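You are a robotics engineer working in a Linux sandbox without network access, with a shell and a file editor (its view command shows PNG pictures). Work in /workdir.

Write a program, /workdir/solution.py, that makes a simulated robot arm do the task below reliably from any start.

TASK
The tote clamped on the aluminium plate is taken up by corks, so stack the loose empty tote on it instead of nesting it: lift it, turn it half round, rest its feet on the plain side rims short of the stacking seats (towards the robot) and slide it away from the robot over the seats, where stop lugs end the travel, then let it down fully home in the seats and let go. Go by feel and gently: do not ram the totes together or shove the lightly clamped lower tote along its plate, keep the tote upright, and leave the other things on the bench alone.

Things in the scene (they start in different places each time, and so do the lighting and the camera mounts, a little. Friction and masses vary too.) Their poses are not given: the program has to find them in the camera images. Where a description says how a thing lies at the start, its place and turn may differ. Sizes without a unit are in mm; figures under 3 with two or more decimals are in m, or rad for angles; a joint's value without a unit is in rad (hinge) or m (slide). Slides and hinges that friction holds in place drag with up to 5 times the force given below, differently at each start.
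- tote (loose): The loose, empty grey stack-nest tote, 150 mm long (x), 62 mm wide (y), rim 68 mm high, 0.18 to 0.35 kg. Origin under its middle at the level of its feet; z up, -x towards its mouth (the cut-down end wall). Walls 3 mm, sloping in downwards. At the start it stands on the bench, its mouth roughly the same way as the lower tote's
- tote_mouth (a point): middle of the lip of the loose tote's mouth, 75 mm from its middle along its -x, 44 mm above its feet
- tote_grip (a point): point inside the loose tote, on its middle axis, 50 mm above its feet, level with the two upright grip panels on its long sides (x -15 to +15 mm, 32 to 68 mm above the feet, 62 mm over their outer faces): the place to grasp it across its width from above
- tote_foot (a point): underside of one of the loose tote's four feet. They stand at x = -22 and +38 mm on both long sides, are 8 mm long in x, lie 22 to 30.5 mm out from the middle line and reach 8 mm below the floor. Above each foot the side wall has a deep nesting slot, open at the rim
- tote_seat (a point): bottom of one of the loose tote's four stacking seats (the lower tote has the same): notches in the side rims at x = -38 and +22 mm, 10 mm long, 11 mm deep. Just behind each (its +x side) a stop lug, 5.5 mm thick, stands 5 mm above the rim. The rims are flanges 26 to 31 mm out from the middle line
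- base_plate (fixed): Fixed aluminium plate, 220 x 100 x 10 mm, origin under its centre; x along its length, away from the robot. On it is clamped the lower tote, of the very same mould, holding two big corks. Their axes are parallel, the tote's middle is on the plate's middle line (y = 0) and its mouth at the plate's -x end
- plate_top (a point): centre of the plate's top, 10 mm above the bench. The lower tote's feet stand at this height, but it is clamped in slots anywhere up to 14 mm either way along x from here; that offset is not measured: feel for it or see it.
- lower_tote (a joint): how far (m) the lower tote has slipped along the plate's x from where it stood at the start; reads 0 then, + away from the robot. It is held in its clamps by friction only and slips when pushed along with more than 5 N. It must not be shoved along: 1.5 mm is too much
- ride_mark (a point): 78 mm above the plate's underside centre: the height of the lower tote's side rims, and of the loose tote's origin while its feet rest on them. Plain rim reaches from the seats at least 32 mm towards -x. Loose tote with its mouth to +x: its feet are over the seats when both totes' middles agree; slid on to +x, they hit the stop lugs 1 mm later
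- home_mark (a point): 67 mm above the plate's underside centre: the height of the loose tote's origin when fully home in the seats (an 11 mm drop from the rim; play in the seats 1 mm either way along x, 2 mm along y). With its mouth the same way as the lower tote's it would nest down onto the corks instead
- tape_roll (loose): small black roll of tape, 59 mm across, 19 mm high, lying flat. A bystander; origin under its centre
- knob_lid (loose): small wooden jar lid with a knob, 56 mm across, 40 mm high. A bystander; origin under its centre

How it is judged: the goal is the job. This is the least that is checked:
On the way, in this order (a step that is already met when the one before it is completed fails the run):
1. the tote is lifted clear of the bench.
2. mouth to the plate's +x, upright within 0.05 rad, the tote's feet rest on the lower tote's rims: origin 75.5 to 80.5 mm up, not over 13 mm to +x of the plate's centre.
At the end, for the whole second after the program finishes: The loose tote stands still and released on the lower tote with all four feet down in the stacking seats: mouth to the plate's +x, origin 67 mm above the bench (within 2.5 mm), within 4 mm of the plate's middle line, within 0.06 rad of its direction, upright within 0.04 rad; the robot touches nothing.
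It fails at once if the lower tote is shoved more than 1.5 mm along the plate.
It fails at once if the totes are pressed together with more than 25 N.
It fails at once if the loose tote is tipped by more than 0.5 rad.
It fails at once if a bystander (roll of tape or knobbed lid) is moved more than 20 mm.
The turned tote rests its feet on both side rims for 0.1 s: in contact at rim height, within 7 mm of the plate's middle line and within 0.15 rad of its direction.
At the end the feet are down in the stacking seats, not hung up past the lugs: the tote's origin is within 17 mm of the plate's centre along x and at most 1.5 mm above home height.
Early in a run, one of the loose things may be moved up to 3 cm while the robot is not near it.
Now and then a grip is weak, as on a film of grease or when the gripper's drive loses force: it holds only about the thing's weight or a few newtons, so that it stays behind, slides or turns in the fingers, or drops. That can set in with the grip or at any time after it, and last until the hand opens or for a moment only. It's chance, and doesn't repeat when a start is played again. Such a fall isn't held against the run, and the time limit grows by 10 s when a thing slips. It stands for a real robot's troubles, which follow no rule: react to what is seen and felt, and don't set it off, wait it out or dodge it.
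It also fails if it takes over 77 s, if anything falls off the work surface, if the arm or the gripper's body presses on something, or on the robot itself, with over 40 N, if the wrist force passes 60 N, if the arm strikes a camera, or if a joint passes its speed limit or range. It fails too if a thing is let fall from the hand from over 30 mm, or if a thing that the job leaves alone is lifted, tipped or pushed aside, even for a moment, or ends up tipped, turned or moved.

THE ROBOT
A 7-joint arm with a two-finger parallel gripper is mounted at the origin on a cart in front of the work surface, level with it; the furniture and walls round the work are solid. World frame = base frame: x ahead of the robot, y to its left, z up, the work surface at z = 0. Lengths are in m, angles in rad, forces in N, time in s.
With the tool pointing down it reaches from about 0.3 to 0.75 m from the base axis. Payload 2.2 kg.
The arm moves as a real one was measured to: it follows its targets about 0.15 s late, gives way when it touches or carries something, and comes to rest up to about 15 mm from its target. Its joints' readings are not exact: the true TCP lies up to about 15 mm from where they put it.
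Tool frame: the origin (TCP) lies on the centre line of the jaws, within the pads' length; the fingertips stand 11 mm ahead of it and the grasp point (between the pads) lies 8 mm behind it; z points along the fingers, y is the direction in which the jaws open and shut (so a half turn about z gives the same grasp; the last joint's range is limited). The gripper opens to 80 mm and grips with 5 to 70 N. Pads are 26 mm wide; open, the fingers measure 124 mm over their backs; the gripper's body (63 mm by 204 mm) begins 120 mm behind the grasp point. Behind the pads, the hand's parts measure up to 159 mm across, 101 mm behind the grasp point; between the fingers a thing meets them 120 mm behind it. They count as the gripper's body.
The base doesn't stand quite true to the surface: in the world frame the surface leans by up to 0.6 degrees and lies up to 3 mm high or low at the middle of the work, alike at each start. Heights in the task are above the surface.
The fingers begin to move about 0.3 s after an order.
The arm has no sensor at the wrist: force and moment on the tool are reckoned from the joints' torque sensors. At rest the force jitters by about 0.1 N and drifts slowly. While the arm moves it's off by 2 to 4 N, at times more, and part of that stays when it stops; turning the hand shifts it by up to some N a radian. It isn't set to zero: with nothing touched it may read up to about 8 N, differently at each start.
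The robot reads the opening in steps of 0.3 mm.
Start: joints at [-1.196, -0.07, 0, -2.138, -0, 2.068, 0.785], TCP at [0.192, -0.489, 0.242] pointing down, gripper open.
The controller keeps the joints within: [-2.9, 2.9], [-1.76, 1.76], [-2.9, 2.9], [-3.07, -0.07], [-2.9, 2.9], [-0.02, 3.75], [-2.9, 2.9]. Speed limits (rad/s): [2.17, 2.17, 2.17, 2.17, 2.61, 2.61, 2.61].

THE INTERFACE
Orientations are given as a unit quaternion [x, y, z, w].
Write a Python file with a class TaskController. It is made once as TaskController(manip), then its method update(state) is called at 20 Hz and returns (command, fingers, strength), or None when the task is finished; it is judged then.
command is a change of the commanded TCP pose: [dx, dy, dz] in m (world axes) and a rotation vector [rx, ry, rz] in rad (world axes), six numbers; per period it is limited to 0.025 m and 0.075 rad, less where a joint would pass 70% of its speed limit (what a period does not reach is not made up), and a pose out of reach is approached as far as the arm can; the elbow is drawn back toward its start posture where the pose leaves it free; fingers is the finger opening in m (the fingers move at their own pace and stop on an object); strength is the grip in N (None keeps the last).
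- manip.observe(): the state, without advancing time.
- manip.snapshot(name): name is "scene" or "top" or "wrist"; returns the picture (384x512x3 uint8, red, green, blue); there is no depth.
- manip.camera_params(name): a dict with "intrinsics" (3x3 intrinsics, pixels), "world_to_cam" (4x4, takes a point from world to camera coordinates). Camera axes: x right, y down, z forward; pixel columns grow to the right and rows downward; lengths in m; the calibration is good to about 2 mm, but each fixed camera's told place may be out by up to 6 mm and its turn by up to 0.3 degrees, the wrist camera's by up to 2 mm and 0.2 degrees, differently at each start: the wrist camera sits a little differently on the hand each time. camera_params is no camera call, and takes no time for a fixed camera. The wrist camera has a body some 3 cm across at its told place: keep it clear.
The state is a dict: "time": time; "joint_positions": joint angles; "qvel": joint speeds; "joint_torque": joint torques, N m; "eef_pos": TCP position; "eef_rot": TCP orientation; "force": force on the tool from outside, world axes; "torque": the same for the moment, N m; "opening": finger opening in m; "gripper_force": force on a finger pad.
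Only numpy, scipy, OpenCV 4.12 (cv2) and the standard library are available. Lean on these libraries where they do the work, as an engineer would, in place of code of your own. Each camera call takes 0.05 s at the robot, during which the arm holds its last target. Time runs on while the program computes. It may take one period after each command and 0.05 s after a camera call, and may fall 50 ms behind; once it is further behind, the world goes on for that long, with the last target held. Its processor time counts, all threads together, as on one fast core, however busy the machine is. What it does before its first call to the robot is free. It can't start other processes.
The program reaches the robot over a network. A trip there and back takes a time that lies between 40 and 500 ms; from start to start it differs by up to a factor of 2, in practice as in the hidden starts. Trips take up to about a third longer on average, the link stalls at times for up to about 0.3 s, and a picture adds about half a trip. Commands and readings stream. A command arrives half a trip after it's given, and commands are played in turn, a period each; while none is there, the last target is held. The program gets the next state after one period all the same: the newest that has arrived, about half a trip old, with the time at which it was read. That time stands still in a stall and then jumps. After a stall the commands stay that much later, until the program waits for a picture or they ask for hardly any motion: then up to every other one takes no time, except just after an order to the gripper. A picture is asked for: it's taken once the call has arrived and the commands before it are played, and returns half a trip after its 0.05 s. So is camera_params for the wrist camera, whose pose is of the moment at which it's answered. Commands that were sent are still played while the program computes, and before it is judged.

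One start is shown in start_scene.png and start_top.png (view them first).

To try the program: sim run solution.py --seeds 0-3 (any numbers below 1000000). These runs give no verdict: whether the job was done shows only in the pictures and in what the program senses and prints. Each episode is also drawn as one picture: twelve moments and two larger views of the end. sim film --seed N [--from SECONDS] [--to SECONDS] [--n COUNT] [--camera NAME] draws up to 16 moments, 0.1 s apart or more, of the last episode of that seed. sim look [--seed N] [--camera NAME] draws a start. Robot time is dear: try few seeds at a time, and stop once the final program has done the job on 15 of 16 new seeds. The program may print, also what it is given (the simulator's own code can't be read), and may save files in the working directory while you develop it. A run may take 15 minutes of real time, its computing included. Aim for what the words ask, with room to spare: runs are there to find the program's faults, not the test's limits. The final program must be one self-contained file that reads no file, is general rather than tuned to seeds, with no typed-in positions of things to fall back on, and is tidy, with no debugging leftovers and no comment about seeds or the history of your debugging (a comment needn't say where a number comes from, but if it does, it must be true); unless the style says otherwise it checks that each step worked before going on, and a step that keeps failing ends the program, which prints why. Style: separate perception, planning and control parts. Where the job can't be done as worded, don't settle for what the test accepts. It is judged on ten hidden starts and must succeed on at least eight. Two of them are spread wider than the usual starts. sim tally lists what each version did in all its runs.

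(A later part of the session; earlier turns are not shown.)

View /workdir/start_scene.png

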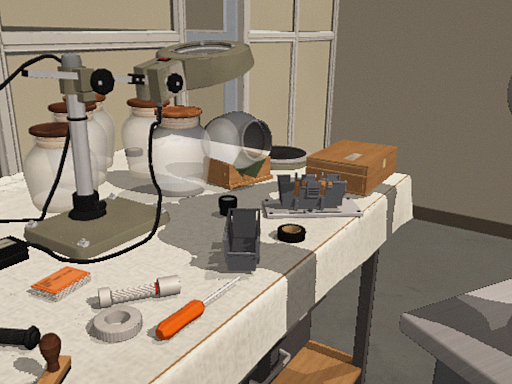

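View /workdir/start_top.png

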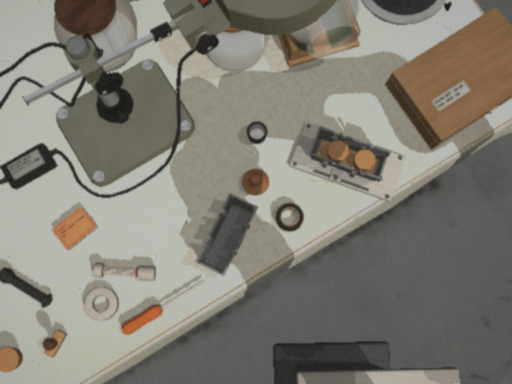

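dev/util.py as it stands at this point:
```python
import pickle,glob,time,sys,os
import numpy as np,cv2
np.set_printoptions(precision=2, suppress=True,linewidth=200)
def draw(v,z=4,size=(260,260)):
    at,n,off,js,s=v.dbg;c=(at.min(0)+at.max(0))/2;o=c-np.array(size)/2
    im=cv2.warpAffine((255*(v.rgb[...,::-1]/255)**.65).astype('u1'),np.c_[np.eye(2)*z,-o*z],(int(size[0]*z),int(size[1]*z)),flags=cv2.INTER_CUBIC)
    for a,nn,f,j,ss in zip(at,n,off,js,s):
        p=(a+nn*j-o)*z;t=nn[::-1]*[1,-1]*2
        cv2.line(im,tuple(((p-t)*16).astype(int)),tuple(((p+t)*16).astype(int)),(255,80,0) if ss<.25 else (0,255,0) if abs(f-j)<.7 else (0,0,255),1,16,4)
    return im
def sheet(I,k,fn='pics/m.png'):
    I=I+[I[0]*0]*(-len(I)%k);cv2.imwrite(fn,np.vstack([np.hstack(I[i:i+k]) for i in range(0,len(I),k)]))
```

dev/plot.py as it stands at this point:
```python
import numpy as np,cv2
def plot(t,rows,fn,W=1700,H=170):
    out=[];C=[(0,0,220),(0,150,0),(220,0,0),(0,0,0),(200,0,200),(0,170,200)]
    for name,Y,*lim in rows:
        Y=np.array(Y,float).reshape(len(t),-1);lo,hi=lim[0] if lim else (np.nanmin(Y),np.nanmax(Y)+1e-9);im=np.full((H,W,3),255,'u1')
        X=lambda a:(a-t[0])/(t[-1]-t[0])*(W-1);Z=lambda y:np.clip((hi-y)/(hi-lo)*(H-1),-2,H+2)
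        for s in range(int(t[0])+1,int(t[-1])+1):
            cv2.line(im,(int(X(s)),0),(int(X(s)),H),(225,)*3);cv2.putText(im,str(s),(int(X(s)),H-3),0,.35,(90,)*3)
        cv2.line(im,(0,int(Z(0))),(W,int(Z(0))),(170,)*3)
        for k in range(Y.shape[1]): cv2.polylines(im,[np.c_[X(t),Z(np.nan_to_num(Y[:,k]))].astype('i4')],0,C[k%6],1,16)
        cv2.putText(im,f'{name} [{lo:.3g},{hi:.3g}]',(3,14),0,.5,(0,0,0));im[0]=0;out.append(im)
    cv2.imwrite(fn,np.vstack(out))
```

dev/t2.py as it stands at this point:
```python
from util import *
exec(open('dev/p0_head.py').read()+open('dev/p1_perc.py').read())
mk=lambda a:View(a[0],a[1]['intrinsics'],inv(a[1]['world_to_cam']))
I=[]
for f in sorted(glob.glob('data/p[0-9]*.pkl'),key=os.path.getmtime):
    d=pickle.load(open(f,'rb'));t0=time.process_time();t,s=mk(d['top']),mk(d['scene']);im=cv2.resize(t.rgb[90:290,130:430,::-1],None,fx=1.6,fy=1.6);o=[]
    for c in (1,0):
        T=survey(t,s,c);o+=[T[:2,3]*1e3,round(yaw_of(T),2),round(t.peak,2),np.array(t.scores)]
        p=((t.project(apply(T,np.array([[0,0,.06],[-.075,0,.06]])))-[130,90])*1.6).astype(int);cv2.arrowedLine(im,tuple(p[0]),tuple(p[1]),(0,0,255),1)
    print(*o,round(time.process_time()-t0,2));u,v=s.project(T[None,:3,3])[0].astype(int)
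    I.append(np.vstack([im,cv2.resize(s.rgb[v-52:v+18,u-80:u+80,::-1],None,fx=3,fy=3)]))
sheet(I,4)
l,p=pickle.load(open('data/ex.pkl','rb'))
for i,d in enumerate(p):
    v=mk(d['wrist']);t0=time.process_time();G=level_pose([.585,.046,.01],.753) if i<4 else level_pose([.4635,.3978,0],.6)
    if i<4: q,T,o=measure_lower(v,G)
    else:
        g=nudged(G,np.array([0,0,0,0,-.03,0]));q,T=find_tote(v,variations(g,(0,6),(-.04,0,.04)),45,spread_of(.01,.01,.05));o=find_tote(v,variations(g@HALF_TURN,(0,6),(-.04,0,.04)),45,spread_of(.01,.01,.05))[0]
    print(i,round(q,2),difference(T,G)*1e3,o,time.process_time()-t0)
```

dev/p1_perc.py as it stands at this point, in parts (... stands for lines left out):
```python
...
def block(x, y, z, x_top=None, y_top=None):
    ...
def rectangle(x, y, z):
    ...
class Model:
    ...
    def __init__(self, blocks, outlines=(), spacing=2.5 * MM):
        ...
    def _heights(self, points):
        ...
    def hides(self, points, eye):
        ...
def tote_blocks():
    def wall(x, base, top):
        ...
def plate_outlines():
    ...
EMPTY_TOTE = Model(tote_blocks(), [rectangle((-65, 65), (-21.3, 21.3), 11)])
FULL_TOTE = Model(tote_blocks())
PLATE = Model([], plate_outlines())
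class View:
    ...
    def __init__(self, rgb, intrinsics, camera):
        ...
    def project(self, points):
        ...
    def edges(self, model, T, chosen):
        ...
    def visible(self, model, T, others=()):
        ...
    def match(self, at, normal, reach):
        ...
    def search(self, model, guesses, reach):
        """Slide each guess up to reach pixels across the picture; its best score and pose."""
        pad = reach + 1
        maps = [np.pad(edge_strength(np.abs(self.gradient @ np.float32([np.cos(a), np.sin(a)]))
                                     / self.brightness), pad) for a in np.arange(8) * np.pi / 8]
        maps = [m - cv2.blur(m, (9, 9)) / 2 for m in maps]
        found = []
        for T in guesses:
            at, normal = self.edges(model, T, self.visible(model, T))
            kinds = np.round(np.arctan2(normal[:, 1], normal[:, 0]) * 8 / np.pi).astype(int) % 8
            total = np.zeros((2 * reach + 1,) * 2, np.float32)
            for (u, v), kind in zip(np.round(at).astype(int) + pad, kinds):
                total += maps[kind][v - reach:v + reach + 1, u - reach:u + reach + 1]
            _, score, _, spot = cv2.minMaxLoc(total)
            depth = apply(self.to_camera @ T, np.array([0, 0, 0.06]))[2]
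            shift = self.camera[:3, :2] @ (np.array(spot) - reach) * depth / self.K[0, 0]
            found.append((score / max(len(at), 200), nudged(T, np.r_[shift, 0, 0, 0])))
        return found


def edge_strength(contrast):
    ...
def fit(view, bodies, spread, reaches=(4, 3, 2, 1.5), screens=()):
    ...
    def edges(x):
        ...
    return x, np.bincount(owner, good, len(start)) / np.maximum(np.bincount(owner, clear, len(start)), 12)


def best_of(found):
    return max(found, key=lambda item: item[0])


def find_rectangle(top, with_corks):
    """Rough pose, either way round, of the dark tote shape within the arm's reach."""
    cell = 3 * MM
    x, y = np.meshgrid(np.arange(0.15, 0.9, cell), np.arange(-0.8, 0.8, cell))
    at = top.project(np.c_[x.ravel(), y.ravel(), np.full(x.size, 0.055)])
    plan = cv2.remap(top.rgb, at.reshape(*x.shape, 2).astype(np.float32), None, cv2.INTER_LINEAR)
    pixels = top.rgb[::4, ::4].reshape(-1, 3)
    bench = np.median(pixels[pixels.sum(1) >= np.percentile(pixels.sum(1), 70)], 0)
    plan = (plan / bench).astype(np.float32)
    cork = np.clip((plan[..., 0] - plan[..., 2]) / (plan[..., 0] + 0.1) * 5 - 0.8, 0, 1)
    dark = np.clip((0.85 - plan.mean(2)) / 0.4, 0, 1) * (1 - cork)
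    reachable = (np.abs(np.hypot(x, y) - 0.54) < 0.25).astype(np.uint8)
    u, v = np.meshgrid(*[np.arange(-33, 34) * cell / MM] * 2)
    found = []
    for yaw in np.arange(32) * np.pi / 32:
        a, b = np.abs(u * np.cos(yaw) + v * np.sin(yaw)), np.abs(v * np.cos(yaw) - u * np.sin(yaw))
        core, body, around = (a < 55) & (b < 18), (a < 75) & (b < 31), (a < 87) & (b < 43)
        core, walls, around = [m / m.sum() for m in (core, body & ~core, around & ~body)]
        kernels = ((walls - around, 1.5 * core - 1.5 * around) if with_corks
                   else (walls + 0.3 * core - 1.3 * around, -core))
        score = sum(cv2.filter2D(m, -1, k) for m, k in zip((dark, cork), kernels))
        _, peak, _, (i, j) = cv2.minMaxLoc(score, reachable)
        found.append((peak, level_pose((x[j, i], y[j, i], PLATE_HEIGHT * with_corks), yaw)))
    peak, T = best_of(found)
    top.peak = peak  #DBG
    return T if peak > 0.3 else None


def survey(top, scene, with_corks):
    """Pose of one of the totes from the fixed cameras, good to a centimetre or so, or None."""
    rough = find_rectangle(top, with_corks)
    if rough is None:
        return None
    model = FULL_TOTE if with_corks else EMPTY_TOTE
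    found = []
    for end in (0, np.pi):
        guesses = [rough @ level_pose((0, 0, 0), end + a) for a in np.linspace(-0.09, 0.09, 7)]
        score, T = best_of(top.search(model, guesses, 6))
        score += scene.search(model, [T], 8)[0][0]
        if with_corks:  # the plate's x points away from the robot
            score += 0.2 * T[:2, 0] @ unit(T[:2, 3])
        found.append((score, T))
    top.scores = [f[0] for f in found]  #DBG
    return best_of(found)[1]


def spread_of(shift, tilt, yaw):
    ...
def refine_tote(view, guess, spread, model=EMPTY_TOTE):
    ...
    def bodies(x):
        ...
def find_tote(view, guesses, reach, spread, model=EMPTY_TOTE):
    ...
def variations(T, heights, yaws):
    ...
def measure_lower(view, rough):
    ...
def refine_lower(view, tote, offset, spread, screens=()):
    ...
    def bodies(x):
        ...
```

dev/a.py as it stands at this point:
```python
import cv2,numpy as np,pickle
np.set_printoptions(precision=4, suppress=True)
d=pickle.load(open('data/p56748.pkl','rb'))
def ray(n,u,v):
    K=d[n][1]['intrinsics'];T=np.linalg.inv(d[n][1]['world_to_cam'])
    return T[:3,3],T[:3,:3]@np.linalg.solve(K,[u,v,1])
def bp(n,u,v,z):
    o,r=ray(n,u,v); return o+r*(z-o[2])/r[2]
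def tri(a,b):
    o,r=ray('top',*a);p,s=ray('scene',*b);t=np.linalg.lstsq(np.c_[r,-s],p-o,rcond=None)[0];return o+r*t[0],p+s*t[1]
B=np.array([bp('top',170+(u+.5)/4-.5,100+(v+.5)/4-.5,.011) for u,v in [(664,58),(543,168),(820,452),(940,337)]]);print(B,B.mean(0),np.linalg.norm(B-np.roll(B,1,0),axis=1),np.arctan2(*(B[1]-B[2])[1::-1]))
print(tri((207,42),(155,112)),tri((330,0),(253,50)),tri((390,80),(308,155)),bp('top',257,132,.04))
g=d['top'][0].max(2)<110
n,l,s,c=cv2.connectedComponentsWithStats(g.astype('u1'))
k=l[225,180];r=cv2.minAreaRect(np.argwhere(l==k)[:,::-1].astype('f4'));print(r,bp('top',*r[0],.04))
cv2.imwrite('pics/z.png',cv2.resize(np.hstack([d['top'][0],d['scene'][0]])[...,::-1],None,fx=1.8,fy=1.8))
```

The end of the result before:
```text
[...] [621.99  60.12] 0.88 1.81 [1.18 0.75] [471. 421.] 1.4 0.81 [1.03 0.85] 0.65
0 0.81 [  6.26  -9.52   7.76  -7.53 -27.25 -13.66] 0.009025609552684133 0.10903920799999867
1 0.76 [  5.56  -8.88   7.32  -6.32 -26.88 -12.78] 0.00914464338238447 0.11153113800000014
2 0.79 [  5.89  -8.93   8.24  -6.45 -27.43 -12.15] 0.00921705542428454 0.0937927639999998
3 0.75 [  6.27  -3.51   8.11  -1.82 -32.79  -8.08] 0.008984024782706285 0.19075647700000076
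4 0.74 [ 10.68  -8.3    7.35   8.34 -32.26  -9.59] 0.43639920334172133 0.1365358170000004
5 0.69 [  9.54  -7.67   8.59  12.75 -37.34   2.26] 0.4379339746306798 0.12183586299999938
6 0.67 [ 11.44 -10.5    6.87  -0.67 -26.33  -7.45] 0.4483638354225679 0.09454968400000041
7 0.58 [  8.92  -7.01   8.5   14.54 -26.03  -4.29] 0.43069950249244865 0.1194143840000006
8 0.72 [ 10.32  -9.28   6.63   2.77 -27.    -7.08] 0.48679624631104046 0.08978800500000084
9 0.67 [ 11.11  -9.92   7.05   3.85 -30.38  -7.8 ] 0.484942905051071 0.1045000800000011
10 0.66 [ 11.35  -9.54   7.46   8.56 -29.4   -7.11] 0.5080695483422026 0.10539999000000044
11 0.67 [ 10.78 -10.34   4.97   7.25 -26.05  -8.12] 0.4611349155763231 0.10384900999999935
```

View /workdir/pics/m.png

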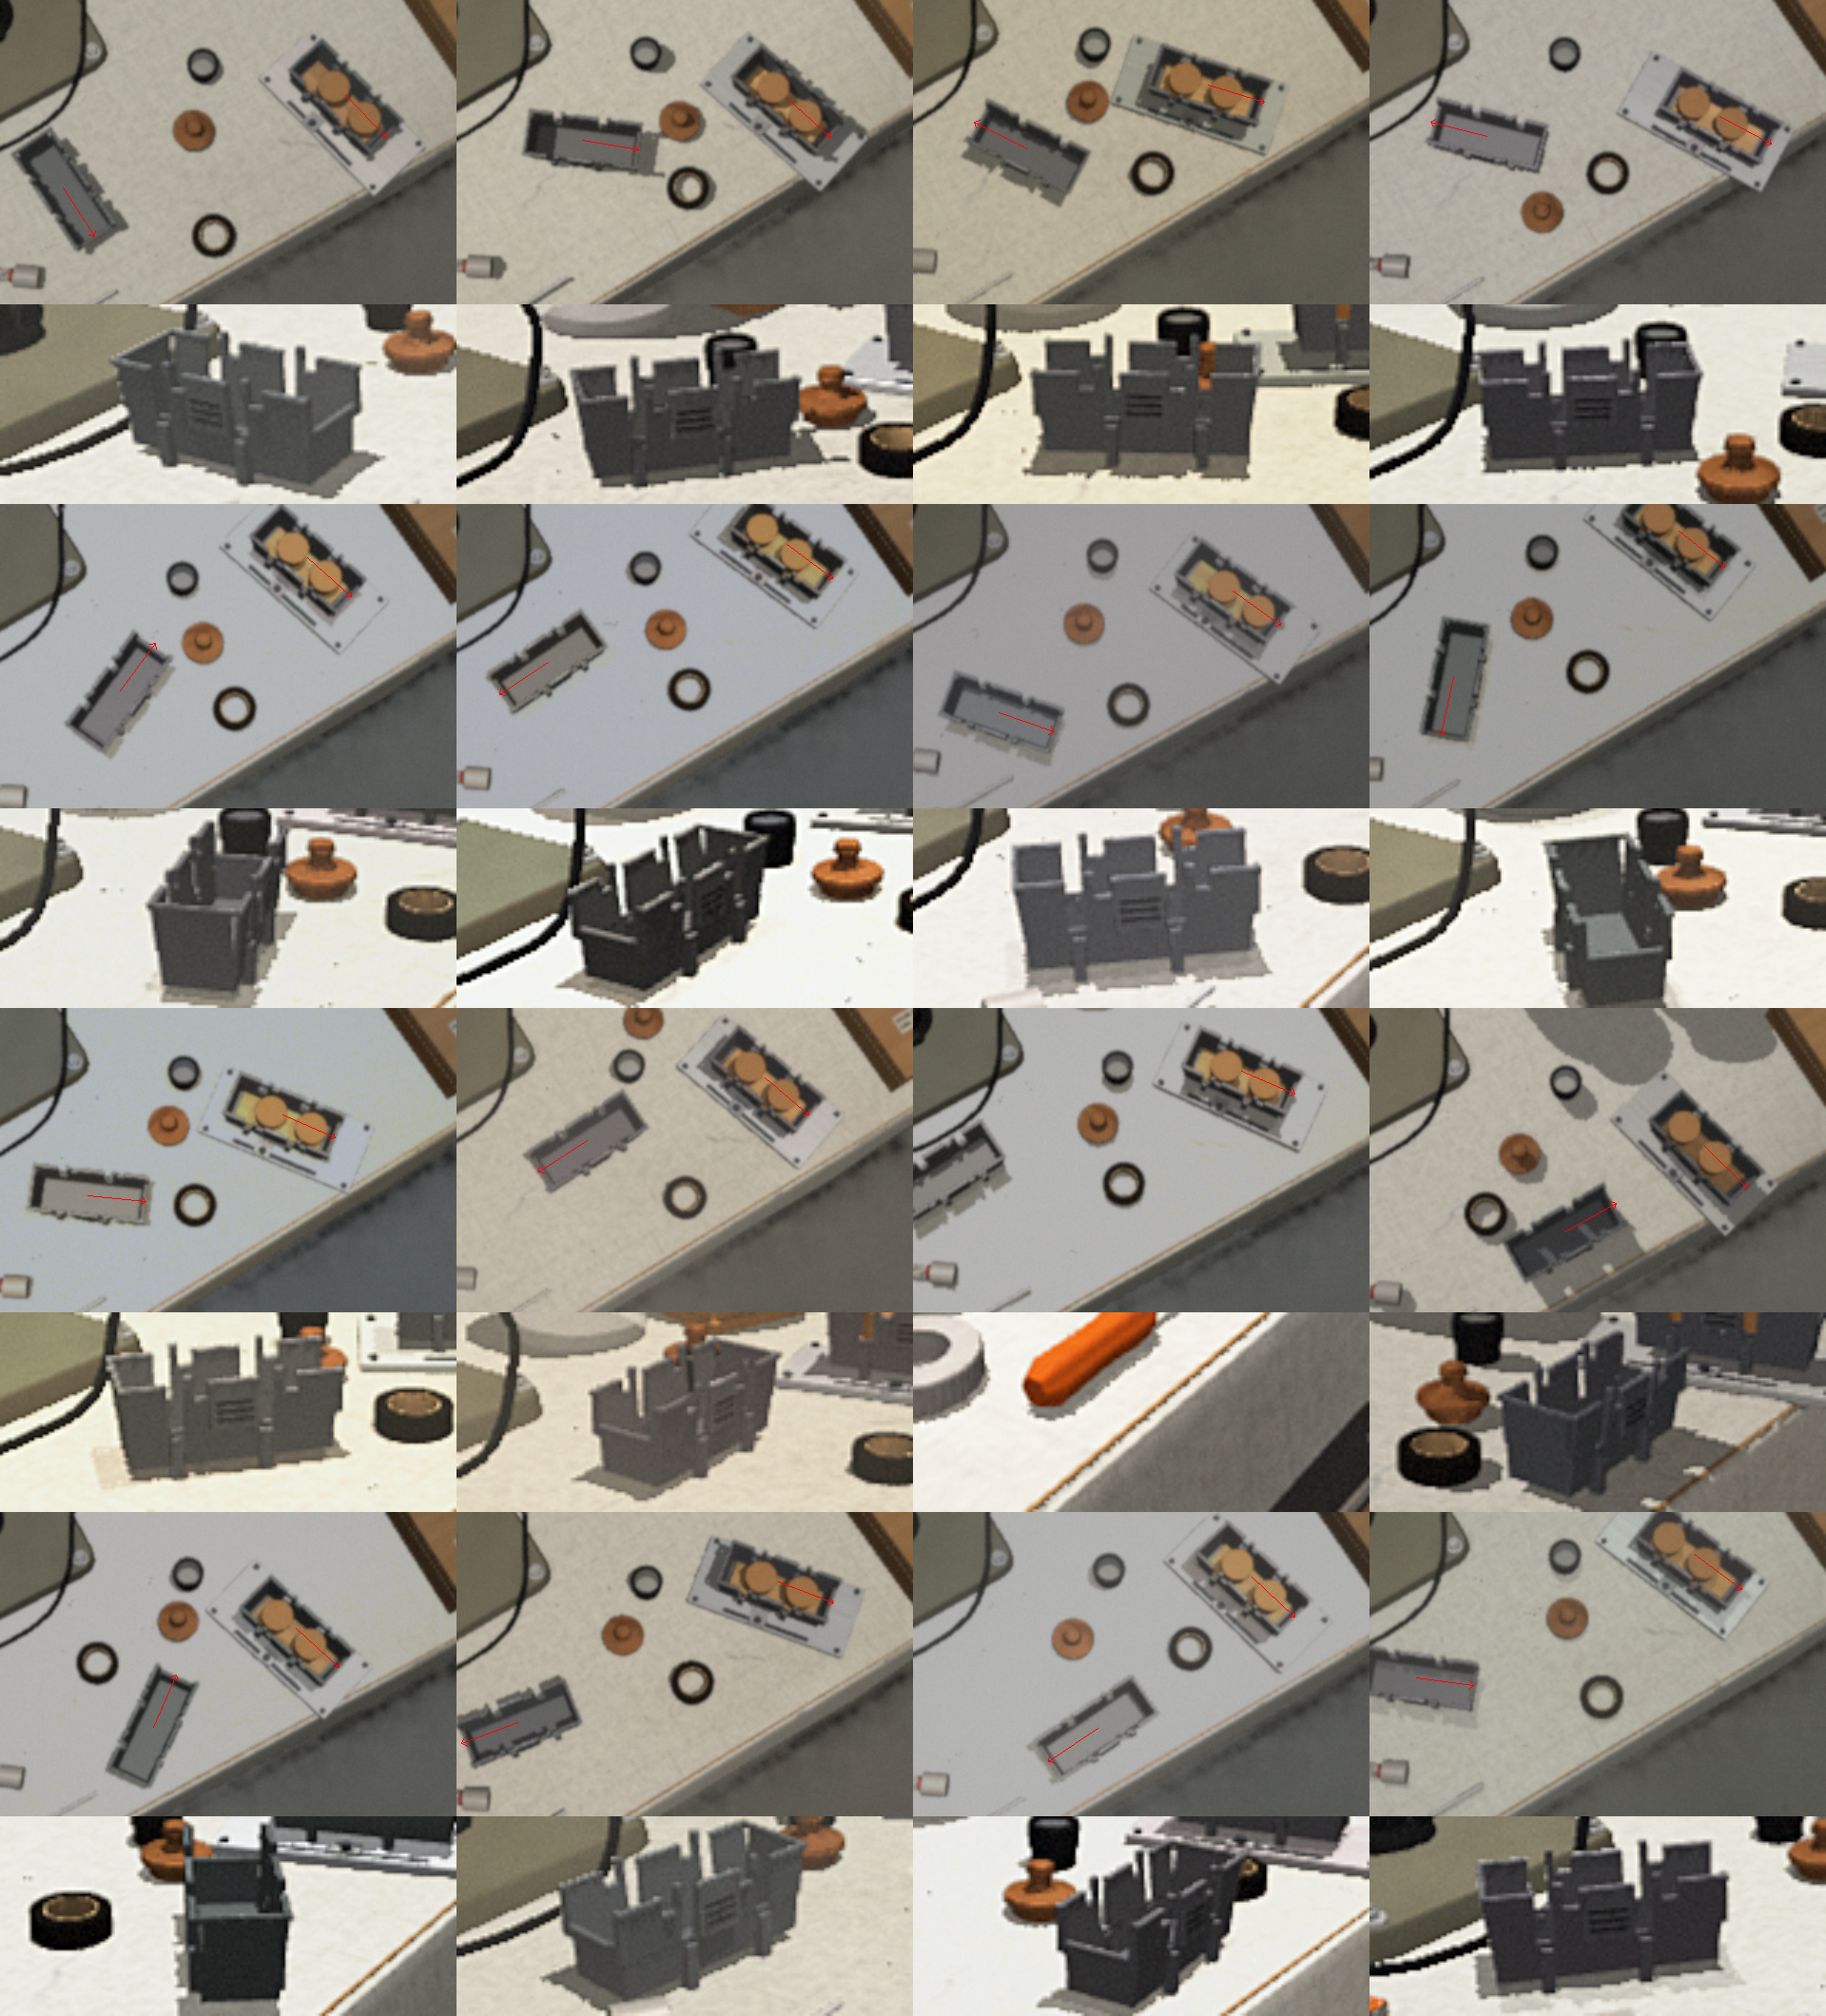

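```bash
cd /workdir; python3 - <<'E'
s=open('dev/p1_perc.py').read()
s=s.replace('''def find_rectangle(top, with_corks):
    """Rough pose, either way round, of the dark tote shape within the arm's reach."""
    cell = 3 * MM''','''def find_rectangles(top, with_corks, count=4):
    """Rough poses, either way round, of the most tote-like dark shapes within the arm's reach."""
    cell = 4 * MM''').replace("np.arange(-33, 34)","np.arange(-25, 26)")
a=s.index("    found = []\n    for yaw in np.arange(32)");b=s.index("    found = []\n    for end in (0, np.pi)")
s=s[:a]+'''    yaws, scores = np.arange(32) * np.pi / 32, []
    for yaw in yaws:
        a, b = np.abs(u * np.cos(yaw) + v * np.sin(yaw)), np.abs(v * np.cos(yaw) - u * np.sin(yaw))
        core, body, around = (a < 55) & (b < 18), (a < 75) & (b < 31), (a < 87) & (b < 43)
        core, walls, around = [m / m.sum() for m in (core, body & ~core, around & ~body)]
        kernels = ((walls - around, 1.5 * core - 1.5 * around) if with_corks
                   else (walls + 0.3 * core - 1.3 * around, -core))
        scores.append(sum(cv2.filter2D(m, -1, k) for m, k in zip((dark, cork), kernels)))
    scores, found = np.array(scores), []
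    for _ in range(count):
        i, j = cv2.minMaxLoc(scores.max(0), reachable)[3]
        cv2.circle(reachable, (i, j), round(0.09 / cell), 0, -1)
        if scores[:, j, i].max() > (1.1 if with_corks else 0.2):
            found.append(level_pose((x[j, i], y[j, i], PLATE_HEIGHT * with_corks),
                                    yaws[scores[:, j, i].argmax()]))
    return found


def survey(top, scene, with_corks):
    """Pose of one of the totes from the fixed cameras, good to a centimetre or so, or None."""
    model = FULL_TOTE if with_corks else EMPTY_TOTE
    shapes = [T for shape in find_rectangles(top, with_corks) for T in variations(shape, (0,), (-0.06, 0, 0.06))]
    if not shapes:
        return None
    _, rough = best_of(top.search(model, shapes, 6))
'''+s[b:]
s=s.replace("np.linspace(-0.09, 0.09, 7)","np.linspace(-0.06, 0.06, 5)").replace("    return best_of(found)[1]\n","    score, T = best_of(found)\n    return T if score > 0.65 else None\n")
open('dev/p1_perc.py','w').write(s)
E
sed -i 's/round(t.peak,2),//' dev/t2.py; OMP_NUM_THREADS=1 python3 dev/t2.py | head -16
cat > dev/p2_plan.py <<'E'
# -------------------------------------------------------------------------------- planning

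FINGERS_DOWN = pose(rotvec=(np.pi, 0, 0))
# The TCP in the loose tote's frame: pads on the grip panels, wrist camera over the mouth,
# where it sees past the lip to the end of the lower tote.
GRASP = pose((0, 0, 44 * MM)) @ HALF_TURN @ FINGERS_DOWN
LANDING_X = -18 * MM  # all four feet over plain rim
LUG_X = 1 * MM


def lifted(T, height):
    return pose(T[:3, 2] * np.sign(T[2, 2]) * height) @ T


def lower_viewpoint(lower):
    return lower @ pose((-35 * MM, 0, 145 * MM)) @ FINGERS_DOWN


def loose_viewpoint(tote):
    """Above the tote, turned towards its grasp as far as the last joint easily allows."""
    hand = tote @ pose((25 * MM, 0, 80 * MM)) @ GRASP
    excess = wrist_angle(hand) - np.clip(wrist_angle(hand), -2.8, 2.8)
    return nudged(hand, np.r_[0, 0, 0, 0, 0, excess])


def stacked(lower, x, height):
    """Pose of the turned tote x along the lower one, its feet at a height above that one's."""
    return lower @ pose((x, 0, height)) @ HALF_TURN


def stack_offset(tote, lower):
    """Position and turn of the loose tote from straight above the lower one, in that one's axes."""
    return difference(inv(lower) @ tote, HALF_TURN)


def bearing(T):
    return np.arctan2(T[1, 3], T[0, 3])


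def wrist_angle(hand):
    """The last joint's angle for a downward hand pose with the elbow upright."""
    return wrap(bearing(hand) + np.pi / 4 - yaw_of(hand))


def smooth_steps(duration):
    u = np.linspace(0, 1, max(2, round(duration / PERIOD)) + 1)[1:]
    return (1 - np.cos(np.pi * u)) / 2


def line_path(start, goal, speed):
    step = difference(goal, start)
    duration = max(0.4, norm(step[:3]) / speed, norm(step[3:]) / 0.25)
    return [nudged(start, u * step) for u in smooth_steps(duration)]


def arc_path(start, goal, wrist, pace=1.0):
    """Poses along an arc round the base, the hand turning the way the last joint can follow."""
    def polar(T, angle):
        return np.array([norm(T[:2, 3]), bearing(T), T[2, 3], angle])

    def upright(radius, azimuth, z, angle):
        place = radius * np.cos(azimuth), radius * np.sin(azimuth), z
        return level_pose(place, azimuth + np.pi / 4 - angle) @ FINGERS_DOWN

    a = polar(start, wrist + wrap(wrist_angle(start) - wrist))
    short_way = a[3] + wrap(wrist_angle(goal) - a[3])
    b = polar(goal, short_way if abs(short_way) < np.pi + 0.06 else wrap(short_way))
    lean_a, lean_b = difference(start, upright(*a)), difference(goal, upright(*b))
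    # Beyond the last joint's range the elbow has to swing out, which takes far longer per radian.
    angles, efforts = (-3.5, -2.8, 2.8, 3.5), (-8.4, -2.8, 2.8, 8.4)
    a[3], b[3] = np.interp((a[3], b[3]), angles, efforts)
    duration = max(0.6, *np.abs(b - a) / (0.15, 0.5, 0.12, 0.9), norm((b - a)[:3] * (1, 0.62, 1)) / 0.28,
                   abs(b[1] - a[1] - b[3] + a[3]) / 0.85) / pace
    path = []
    for u in smooth_steps(duration):
        *place, effort = a + u * (b - a)
        path.append(nudged(upright(*place, np.interp(effort, efforts, angles)), lean_a + u * (lean_b - lean_a)))
    return path


E
sed -i 's/^MM = 1e-3/MM = 1e-3\nPERIOD = 0.05/' dev/p0_head.py
cat > dev/p3_ctrl.py <<'E'
# --------------------------------------------------------------------------------- control

# Modified Denavit-Hartenberg rows (a, d, quarter turns of twist).
LINKS = ((0, 0.333, 0), (0, 0, -1), (0, 0.316, 1), (0.0825, 0, 1),
         (-0.0825, 0.384, -1), (0, 0, 1), (0.088, 0, 1))
# Approximate springs between the arm and its target, and the joints' dry friction (N m).
JOINT_STIFFNESS = np.diag([40.0, 30, 50, 25, 35, 25, 10])
TOOL_STIFFNESS = np.diag([400.0] * 3 + [10.0] * 3)
JOINT_FRICTION = np.array([0.4, 0.95, 0.4, 0.45, 0.7, 1.1, 0.25])


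def jacobian(joints, tcp):
    T, columns = np.eye(4), []
    for (a, d, twist), angle in zip(LINKS, joints):
        T = T @ pose((a, 0, 0), (twist * np.pi / 2, 0, 0)) @ level_pose((0, 0, d), angle)
        columns.append(np.r_[np.cross(T[:3, 2], tcp - T[:3, 3]), T[:3, 2]])
    return np.array(columns).T


def limited(v, length):
    return v * min(1, length / (norm(v) + 1e-12))


class Arm:
    """Brings the measured hand pose to a goal; its motions are generators of commands.

    The target sent is the goal plus a lead that takes up most of each joint's friction in the
    direction in which that joint has yet to move, plus an integrated trim for the rest.
    """

    def __init__(self, state, delay):
        self.delay = delay
        self.forces = deque(maxlen=8)
        self.sense(state)
        self.goal = self.target = self.hand
        self.past_goals = deque([self.goal], maxlen=round(delay / PERIOD) + 1)
        self.trim, self.effort = np.zeros(6), np.zeros(7)
        self.fingers = 0.08

    def sense(self, state):
        self.state = state
        self.hand = pose(state["eef_pos"], Rotation.from_quat(state["eef_rot"]).as_rotvec())
        self.forces.append(np.array(state["force"]))

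    def force(self, samples=3):
        return np.mean(list(self.forces)[-samples:], 0)

    def step(self, goal, precise=True, yielding=()):
        """One period's command. Errors along the yielding axes (orthonormal) are left alone."""
        self.goal = goal
        self.past_goals.append(goal)
        error, late_error = difference(goal, self.hand), difference(self.past_goals[0], self.hand)
        for axis in yielding:
            error[:3] -= axis * (axis @ late_error[:3])
            late_error[:3] -= axis * (axis @ late_error[:3])
        if precise:
            travel = norm((error - late_error) * (1, 1, 1, 0.2, 0.2, 0.2))
            self.trim += PERIOD * 0.55 / self.delay * late_error / (1 + (travel / (6 * MM)) ** 2)
        J = jacobian(self.state["joint_positions"], self.hand[:3, 3])
        self.effort += 0.35 * (np.clip(np.linalg.pinv(J) @ error / 0.003, -1, 1) - self.effort)
        lead = J @ np.linalg.solve(J.T @ TOOL_STIFFNESS @ J + JOINT_STIFFNESS, 0.8 * JOINT_FRICTION * self.effort)
        change = difference(nudged(goal, self.trim + lead), self.target)
        command = np.r_[limited(change[:3], 0.024), limited(change[3:], 0.073)]
        self.target = nudged(self.target, command)
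        return command

    def hold(self, duration, **options):
        for _ in range(round(duration / PERIOD)):
            yield self.step(self.goal, **options)

    def move(self, goal, speed=0.06):
        for T in line_path(self.goal, goal, speed):
            yield self.step(T)

    def swing(self, goal, pace=1.0):
        for T in arc_path(self.goal, goal, self.state["joint_positions"][6], pace):
            yield self.step(T, precise=False)
        yield from self.hold(self.delay, precise=False)

    def settle(self, distance, angle, patience):
        """Wait until the hand rests this close to its goal; returns whether it got there."""
        recent = deque(maxlen=4)
        for _ in range(round(patience / PERIOD)):
            yield self.step(self.goal)
            recent.append(difference(self.goal, self.hand))
            if (len(recent) == 4 and norm((recent[-1] - recent[0])[:3]) < 0.3 * MM
                    and all(norm(e[:3]) < distance and norm(e[3:]) < angle for e in recent)):
                return True
        return False


E
cat > dev/idjob.py <<'E'
import pickle
class TaskController:
    def __init__(s,m): s.m=m;s.arm=None;s.log=[];s.pics=[]
    def update(s,st):
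        if s.arm is None:
            t0=s.m.observe()['time'];s.cp=s.m.camera_params('wrist');t1=s.m.observe()['time']
            s.V=[View(s.m.snapshot(n),s.m.camera_params(n)['intrinsics'],inv(s.m.camera_params(n)['world_to_cam'])) for n in ('top','scene')];t2=s.m.observe()['time'];print(t0,t1,t2)
            s.arm=Arm(st,(t2-t0-.1)/4+.2);s.X=inv(s.cp['world_to_cam']@s.arm.hand);s.g=s.run()
        s.arm.sense(st);c=next(s.g,None)
        s.log.append((st,s.arm.target,s.arm.goal,len(s.pics)))
        if c is None: pickle.dump((s.log,s.pics),open('/workdir/data/id.pkl','wb'));return None
        return c,s.arm.fingers,35
    def look(s):
        t=s.arm.state['time'];ok=yield from s.arm.settle(.001,.008,2.5);a=s.arm
        im=s.m.snapshot('wrist');a.sense(s.m.observe());s.pics.append((im,s.cp['intrinsics'],a.hand@s.X,a.hand))
        print(round(t,1),round(a.state['time'],1),ok,difference(a.hand,a.goal)*1e3,a.trim*1e3,a.force(),a.state['opening'],a.state['gripper_force']);return View(*s.pics[-1][:3])
    def run(s):
        np.set_printoptions(precision=1,suppress=True,linewidth=200);a=s.arm
        L=survey(*s.V,1);T=survey(*s.V,0)
        yield from a.swing(lower_viewpoint(L));v=yield from s.look();q,L2,off=measure_lower(v,L);d=difference(L2,L);print(q,d*1e3,off);L=L2;d[5]=0;T=nudged(T,d)
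        yield from a.swing(loose_viewpoint(T));v=yield from s.look();q,T2=find_tote(v,variations(T,(0,),(-.05,0,.05)),55,spread_of(.01,.008,.05));print(q,difference(T2,T)*1e3);T=T2
        yield from a.swing(lifted(T@GRASP,.052));v=yield from s.look();q,T2=refine_tote(v,T,spread_of(.005,.005,.03));print(q,difference(T2,T)*1e3);T=T2
        yield from a.move(T@GRASP);v=yield from s.look();a.fingers=.04;yield from a.hold(1.2,precise=False)
        def held(v):
            q,H=find_tote(v,[a.hand@inv(GRASP)],8,spread_of(.005,.02,.02));print('  held',q,difference(inv(a.hand@inv(GRASP))@H,np.eye(4))*1e3);return H
        held((yield from s.look()))
        yield from a.move(lifted(a.goal,.11),.1);held((yield from s.look()))
        yield from a.swing(stacked(L,-.04,.1)@GRASP)
        for x,z,sp in ((-.04,.1,.02),(-.025,.082,.02),(-.018,.078,.005),(0,.078,.006),(-.018,.09,.01)):
            yield from a.move(stacked(L,x,z)@GRASP,sp);v=yield from s.look();H=held(v)
            q,L2,_=refine_lower(v,L,off,np.r_[spread_of(.002,.001,.005),1e-4],[(EMPTY_TOTE,H)]);print('  lower',q,difference(L2,L)*1e3)
E
cat dev/p0_head.py dev/p1_perc.py dev/p2_plan.py dev/p3_ctrl.py dev/idjob.py > dev/id.py; sim run dev/id.py --seeds 8
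cat > dev/pl.py <<'E'
from util import *
from plot import plot
exec(open('dev/p0_head.py').read())
l,p=pickle.load(open(sys.argv[1],'rb'))[:2];a,b=map(float,sys.argv[2:4]);l=[x for x in l if a<=x[0]['time']<=b]
t=np.array([x[0]['time'] for x in l]);F=l[-1][2]@pose(rotvec=(np.pi,0,0));Rm=F[:3,:3]
loc=lambda v:np.c_[np.array(v)[:,:3]@Rm,np.array(v)[:,3:]@Rm]
H=[pose(x[0]['eef_pos'],Rotation.from_quat(x[0]['eef_rot']).as_rotvec()) for x in l]
E=loc([difference(h,x[2]) for h,x in zip(H,l)])*1e3;P=loc([difference(h,l[-1][2]) for h in H])*1e3;C=loc([difference(x[1],x[2]) for x in l])*1e3;W=loc([np.r_[x[0]['force'],x[0]['torque']] for x in l]);W-=W[:6].mean(0)
plot(t,[('pos',P[:,:3],(-30,30)),('err mm',E[:,:3],(-5,5)),('err mrad',E[:,3:],(-25,25)),('cmd mm',C[:,:3]),('cmd mrad',C[:,3:]),('F',W[:,:3]),('M',W[:,3:]),('grip',[[x[0]['opening']*1e3,x[0]['gripper_force']] for x in l])],'pics/z.png')
if len(sys.argv)>4: sheet([x[0][...,::-1] for x in p],4)
E
python3 dev/pl.py data/id.pkl 18 70 1
```

View /workdir/pics/m.png

View /workdir/pics/z.png

```text
[582.  44.] 0.76 [1.2  0.73] [463.89 403.88] 0.62 [0.95 0.8 ] 0.46
[558.  44.] 0.79 [1.09 0.68] [512.01 313.93] 1.4 [1.05 0.92] 0.47
[560.05  90.09] 1.24 [1.13 0.8 ] [482.04 321.94] -2.06 [0.8  0.98] 0.45
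[533.98  22.03] 1.05 [1.12 0.85] [514. 324.] -1.84 [0.93 1.1 ] 0.45
[633.94  66.04] 0.79 [1.2  0.77] [469.94 310.07] 2.48 [1.02 0.88] 0.46
[643.98  38.03] 0.88 [1.19 0.79] [494. 356.] -0.98 [0.91 1.06] 0.45
[576.04  51.95] 0.95 [1.22 0.77] [413.91 350.13] 1.28 [1.02 0.85] 0.46
[648.03  50.06] 0.85 [1.21 0.8 ] [462.03 341.92] -0.2 [0.92 1.  ] 0.46
[556.12  98.03] 1.12 [1.17 0.83] [460.08 352.05] 1.43 [1.08 0.92] 0.45
[597.88  48.  ] 0.82 [1.14 0.73] [522.06 285.99] -1.01 [0.81 0.96] 0.46
[622.  64.] 1.15 [1.21 0.86] [487.92 450.  ] -0.98 [0.89 1.06] 0.46
[527.92  46.08] 0.78 [1.21 0.73] [417.98 225.92] 2.09 [1.04 0.84] 0.45
[546.05  86.01] 0.82 [1.23 0.84] [418.09 268.07] 2.72 [1.04 0.89] 0.45
[614.  64.] 1.18 [1.08 0.81] [438.22 400.09] -1.18 [0.83 1.  ] 0.46
[606.15  46.08] 0.79 [1.18 0.73] [413.99 246.08] -0.98 [0.87 0.99] 0.46
[621.93  60.08] 0.88 [1.18 0.75] [470.04 421.95] 1.4 [1.03 0.86] 0.45
seed 8: ran (69.08 s, 0.81 s of it while the program computed)
  peaks (forces smoothed over 0.04 s; joint_speed as a share of its limit): {'wrist_N': 3.1, 'joint_speed': 0.42}
  printed:
    0.0 0.3417 1.6667
    5.8 9.1 False [-0.4 -0.1 -1.  -0.8  2.2  1.9] [-3.9  2.9  1.4  6.4  7.4  6.2] [7.2 2.6 2.4] 0.08002500000000001 0.0
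    0.8241297412537307 [ 14.2  -4.7   8.3  -4.  -32.7   7.1] 0.010878200977785213
    13.5 16.8 False [  5.9  -1.5   2.6  -1.  -12.2  -1.7] [  4.2  -0.6   4.4  -2.9 -15.7   8.1] [-1.5  3.3  1.2] 0.08002500000000001 0.0
    0.8370318597466587 [ 18.5   9.7  -0.    9.    2.1 -20.9]
    20.5 23.9 False [ 0.4 -1.5 -0.8 -4.8 -1.4  5.2] [ 0.4  0.4  0.5 -3.3 -4.1  5.8] [-3.   1.6  2.4] 0.08002500000000001 0.0
    0.7996933150832666 [-1.  -1.  -2.4  0.8  5.9 -3.8]
    24.8 28.0 False [ 2.5  1.9  0.8  3.7 -3.5 -2. ] [  4.9  -1.6   1.7  -7.1 -13.7  -4.3] [-1.5  2.1  2.4] 0.08002500000000001 0.0
    29.1 32.4 False [ 1.5  0.9  0.7  1.7 -3.1 -1.4] [ -1.2  -5.4  -0.2 -15.6  -5.8   1.7] [-0.5  2.6  4.7] 0.060237000000000006 34.99970197677612
      held 0.7705686488960145 [-2.4 -0.7 -1.1  3.8  5.   3. ]
    33.5 36.8 False [-2.8  1.9  0.5  1.6  2.8  6.1] [-1.1  5.   5.4  9.9 -2.2  8.5] [-0.8  1.2  0.4] 0.060237000000000006 34.998069405555725
      held 0.7447826939828052 [-2.5 -0.7 -1.1  3.8  5.8  2.5]
    44.5 46.6 True [ 0.3 -1.3 -0.1 -1.8  0.2 -3.8] [  0.5   1.9   5.7   8.5  -7.8 -11.5] [5.6 4.7 0.6] 0.060237000000000006 34.998003244400024
      held 0.7006435221977696 [-2.3 -0.8 -0.8  5.   5.   3.1]
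      lower 0.8993161424199205 [ 0.8 -0.2  0.1  0.1  0.  -0.9]
    47.8 51.1 False [ 2.5  0.4  0.5  1.  -2.1 -5.2] [-0.1  1.   3.   2.8  0.4 -2.1] [ 5.5  5.1 -0.1] 0.060237000000000006 34.99806761741638
      held 0.7219935064333647 [-2.2 -0.8 -0.9  4.7  4.3  2.9]
      lower 0.957798972185115 [ 0.   0.2 -0.4  0.1  0.1 -0.4]
    52.7 56.0 False [ 2.  -0.4  1.1  0.  -3.  -1.3] [ 2.2  1.7  4.   2.8 -4.9 -6.4] [ 6.2  4.4 -0.2] 0.060237000000000006 34.99803185462952
      held 0.7080841613146123 [-2.2 -0.8 -0.9  4.8  4.7  3.1]
      lower 0.9713035782479376 [ 0.2  0.5 -0.2  0.2 -0.  -0.1]
    59.0 62.1 True [ 0.4  0.1 -0.7  0.3  0.8 -2.3] [-1.5  1.1  3.5  0.7  1.1 -2.6] [ 6.7  3.2 -0.4] 0.060237000000000006 34.99807298183441
      held 0.7135596860993594 [-2.4 -0.8 -0.7  5.3  5.6  3. ]
      lower 0.49407154396126984 [ 0.2  1.2 -0.6 -0.   0.  -0.2]
    64.2 67.4 False [ 0.7 -0.1  1.9  0.1 -4.5  1.7] [ 1.3  3.9  6.1  8.9 -8.1  6.4] [6.9 3.4 1.1] 0.060237000000000006 34.99800503253937
      held 0.7290065279919115 [-2.2 -0.8 -0.9  4.8  4.7  3. ]
      lower 0.9587859499610334 [ 1.5  0.7  0.8  0.2 -0.1 -1.2]
seed 8 drawn, picture: /workdir/pics/film_18_8.png
1 run
```

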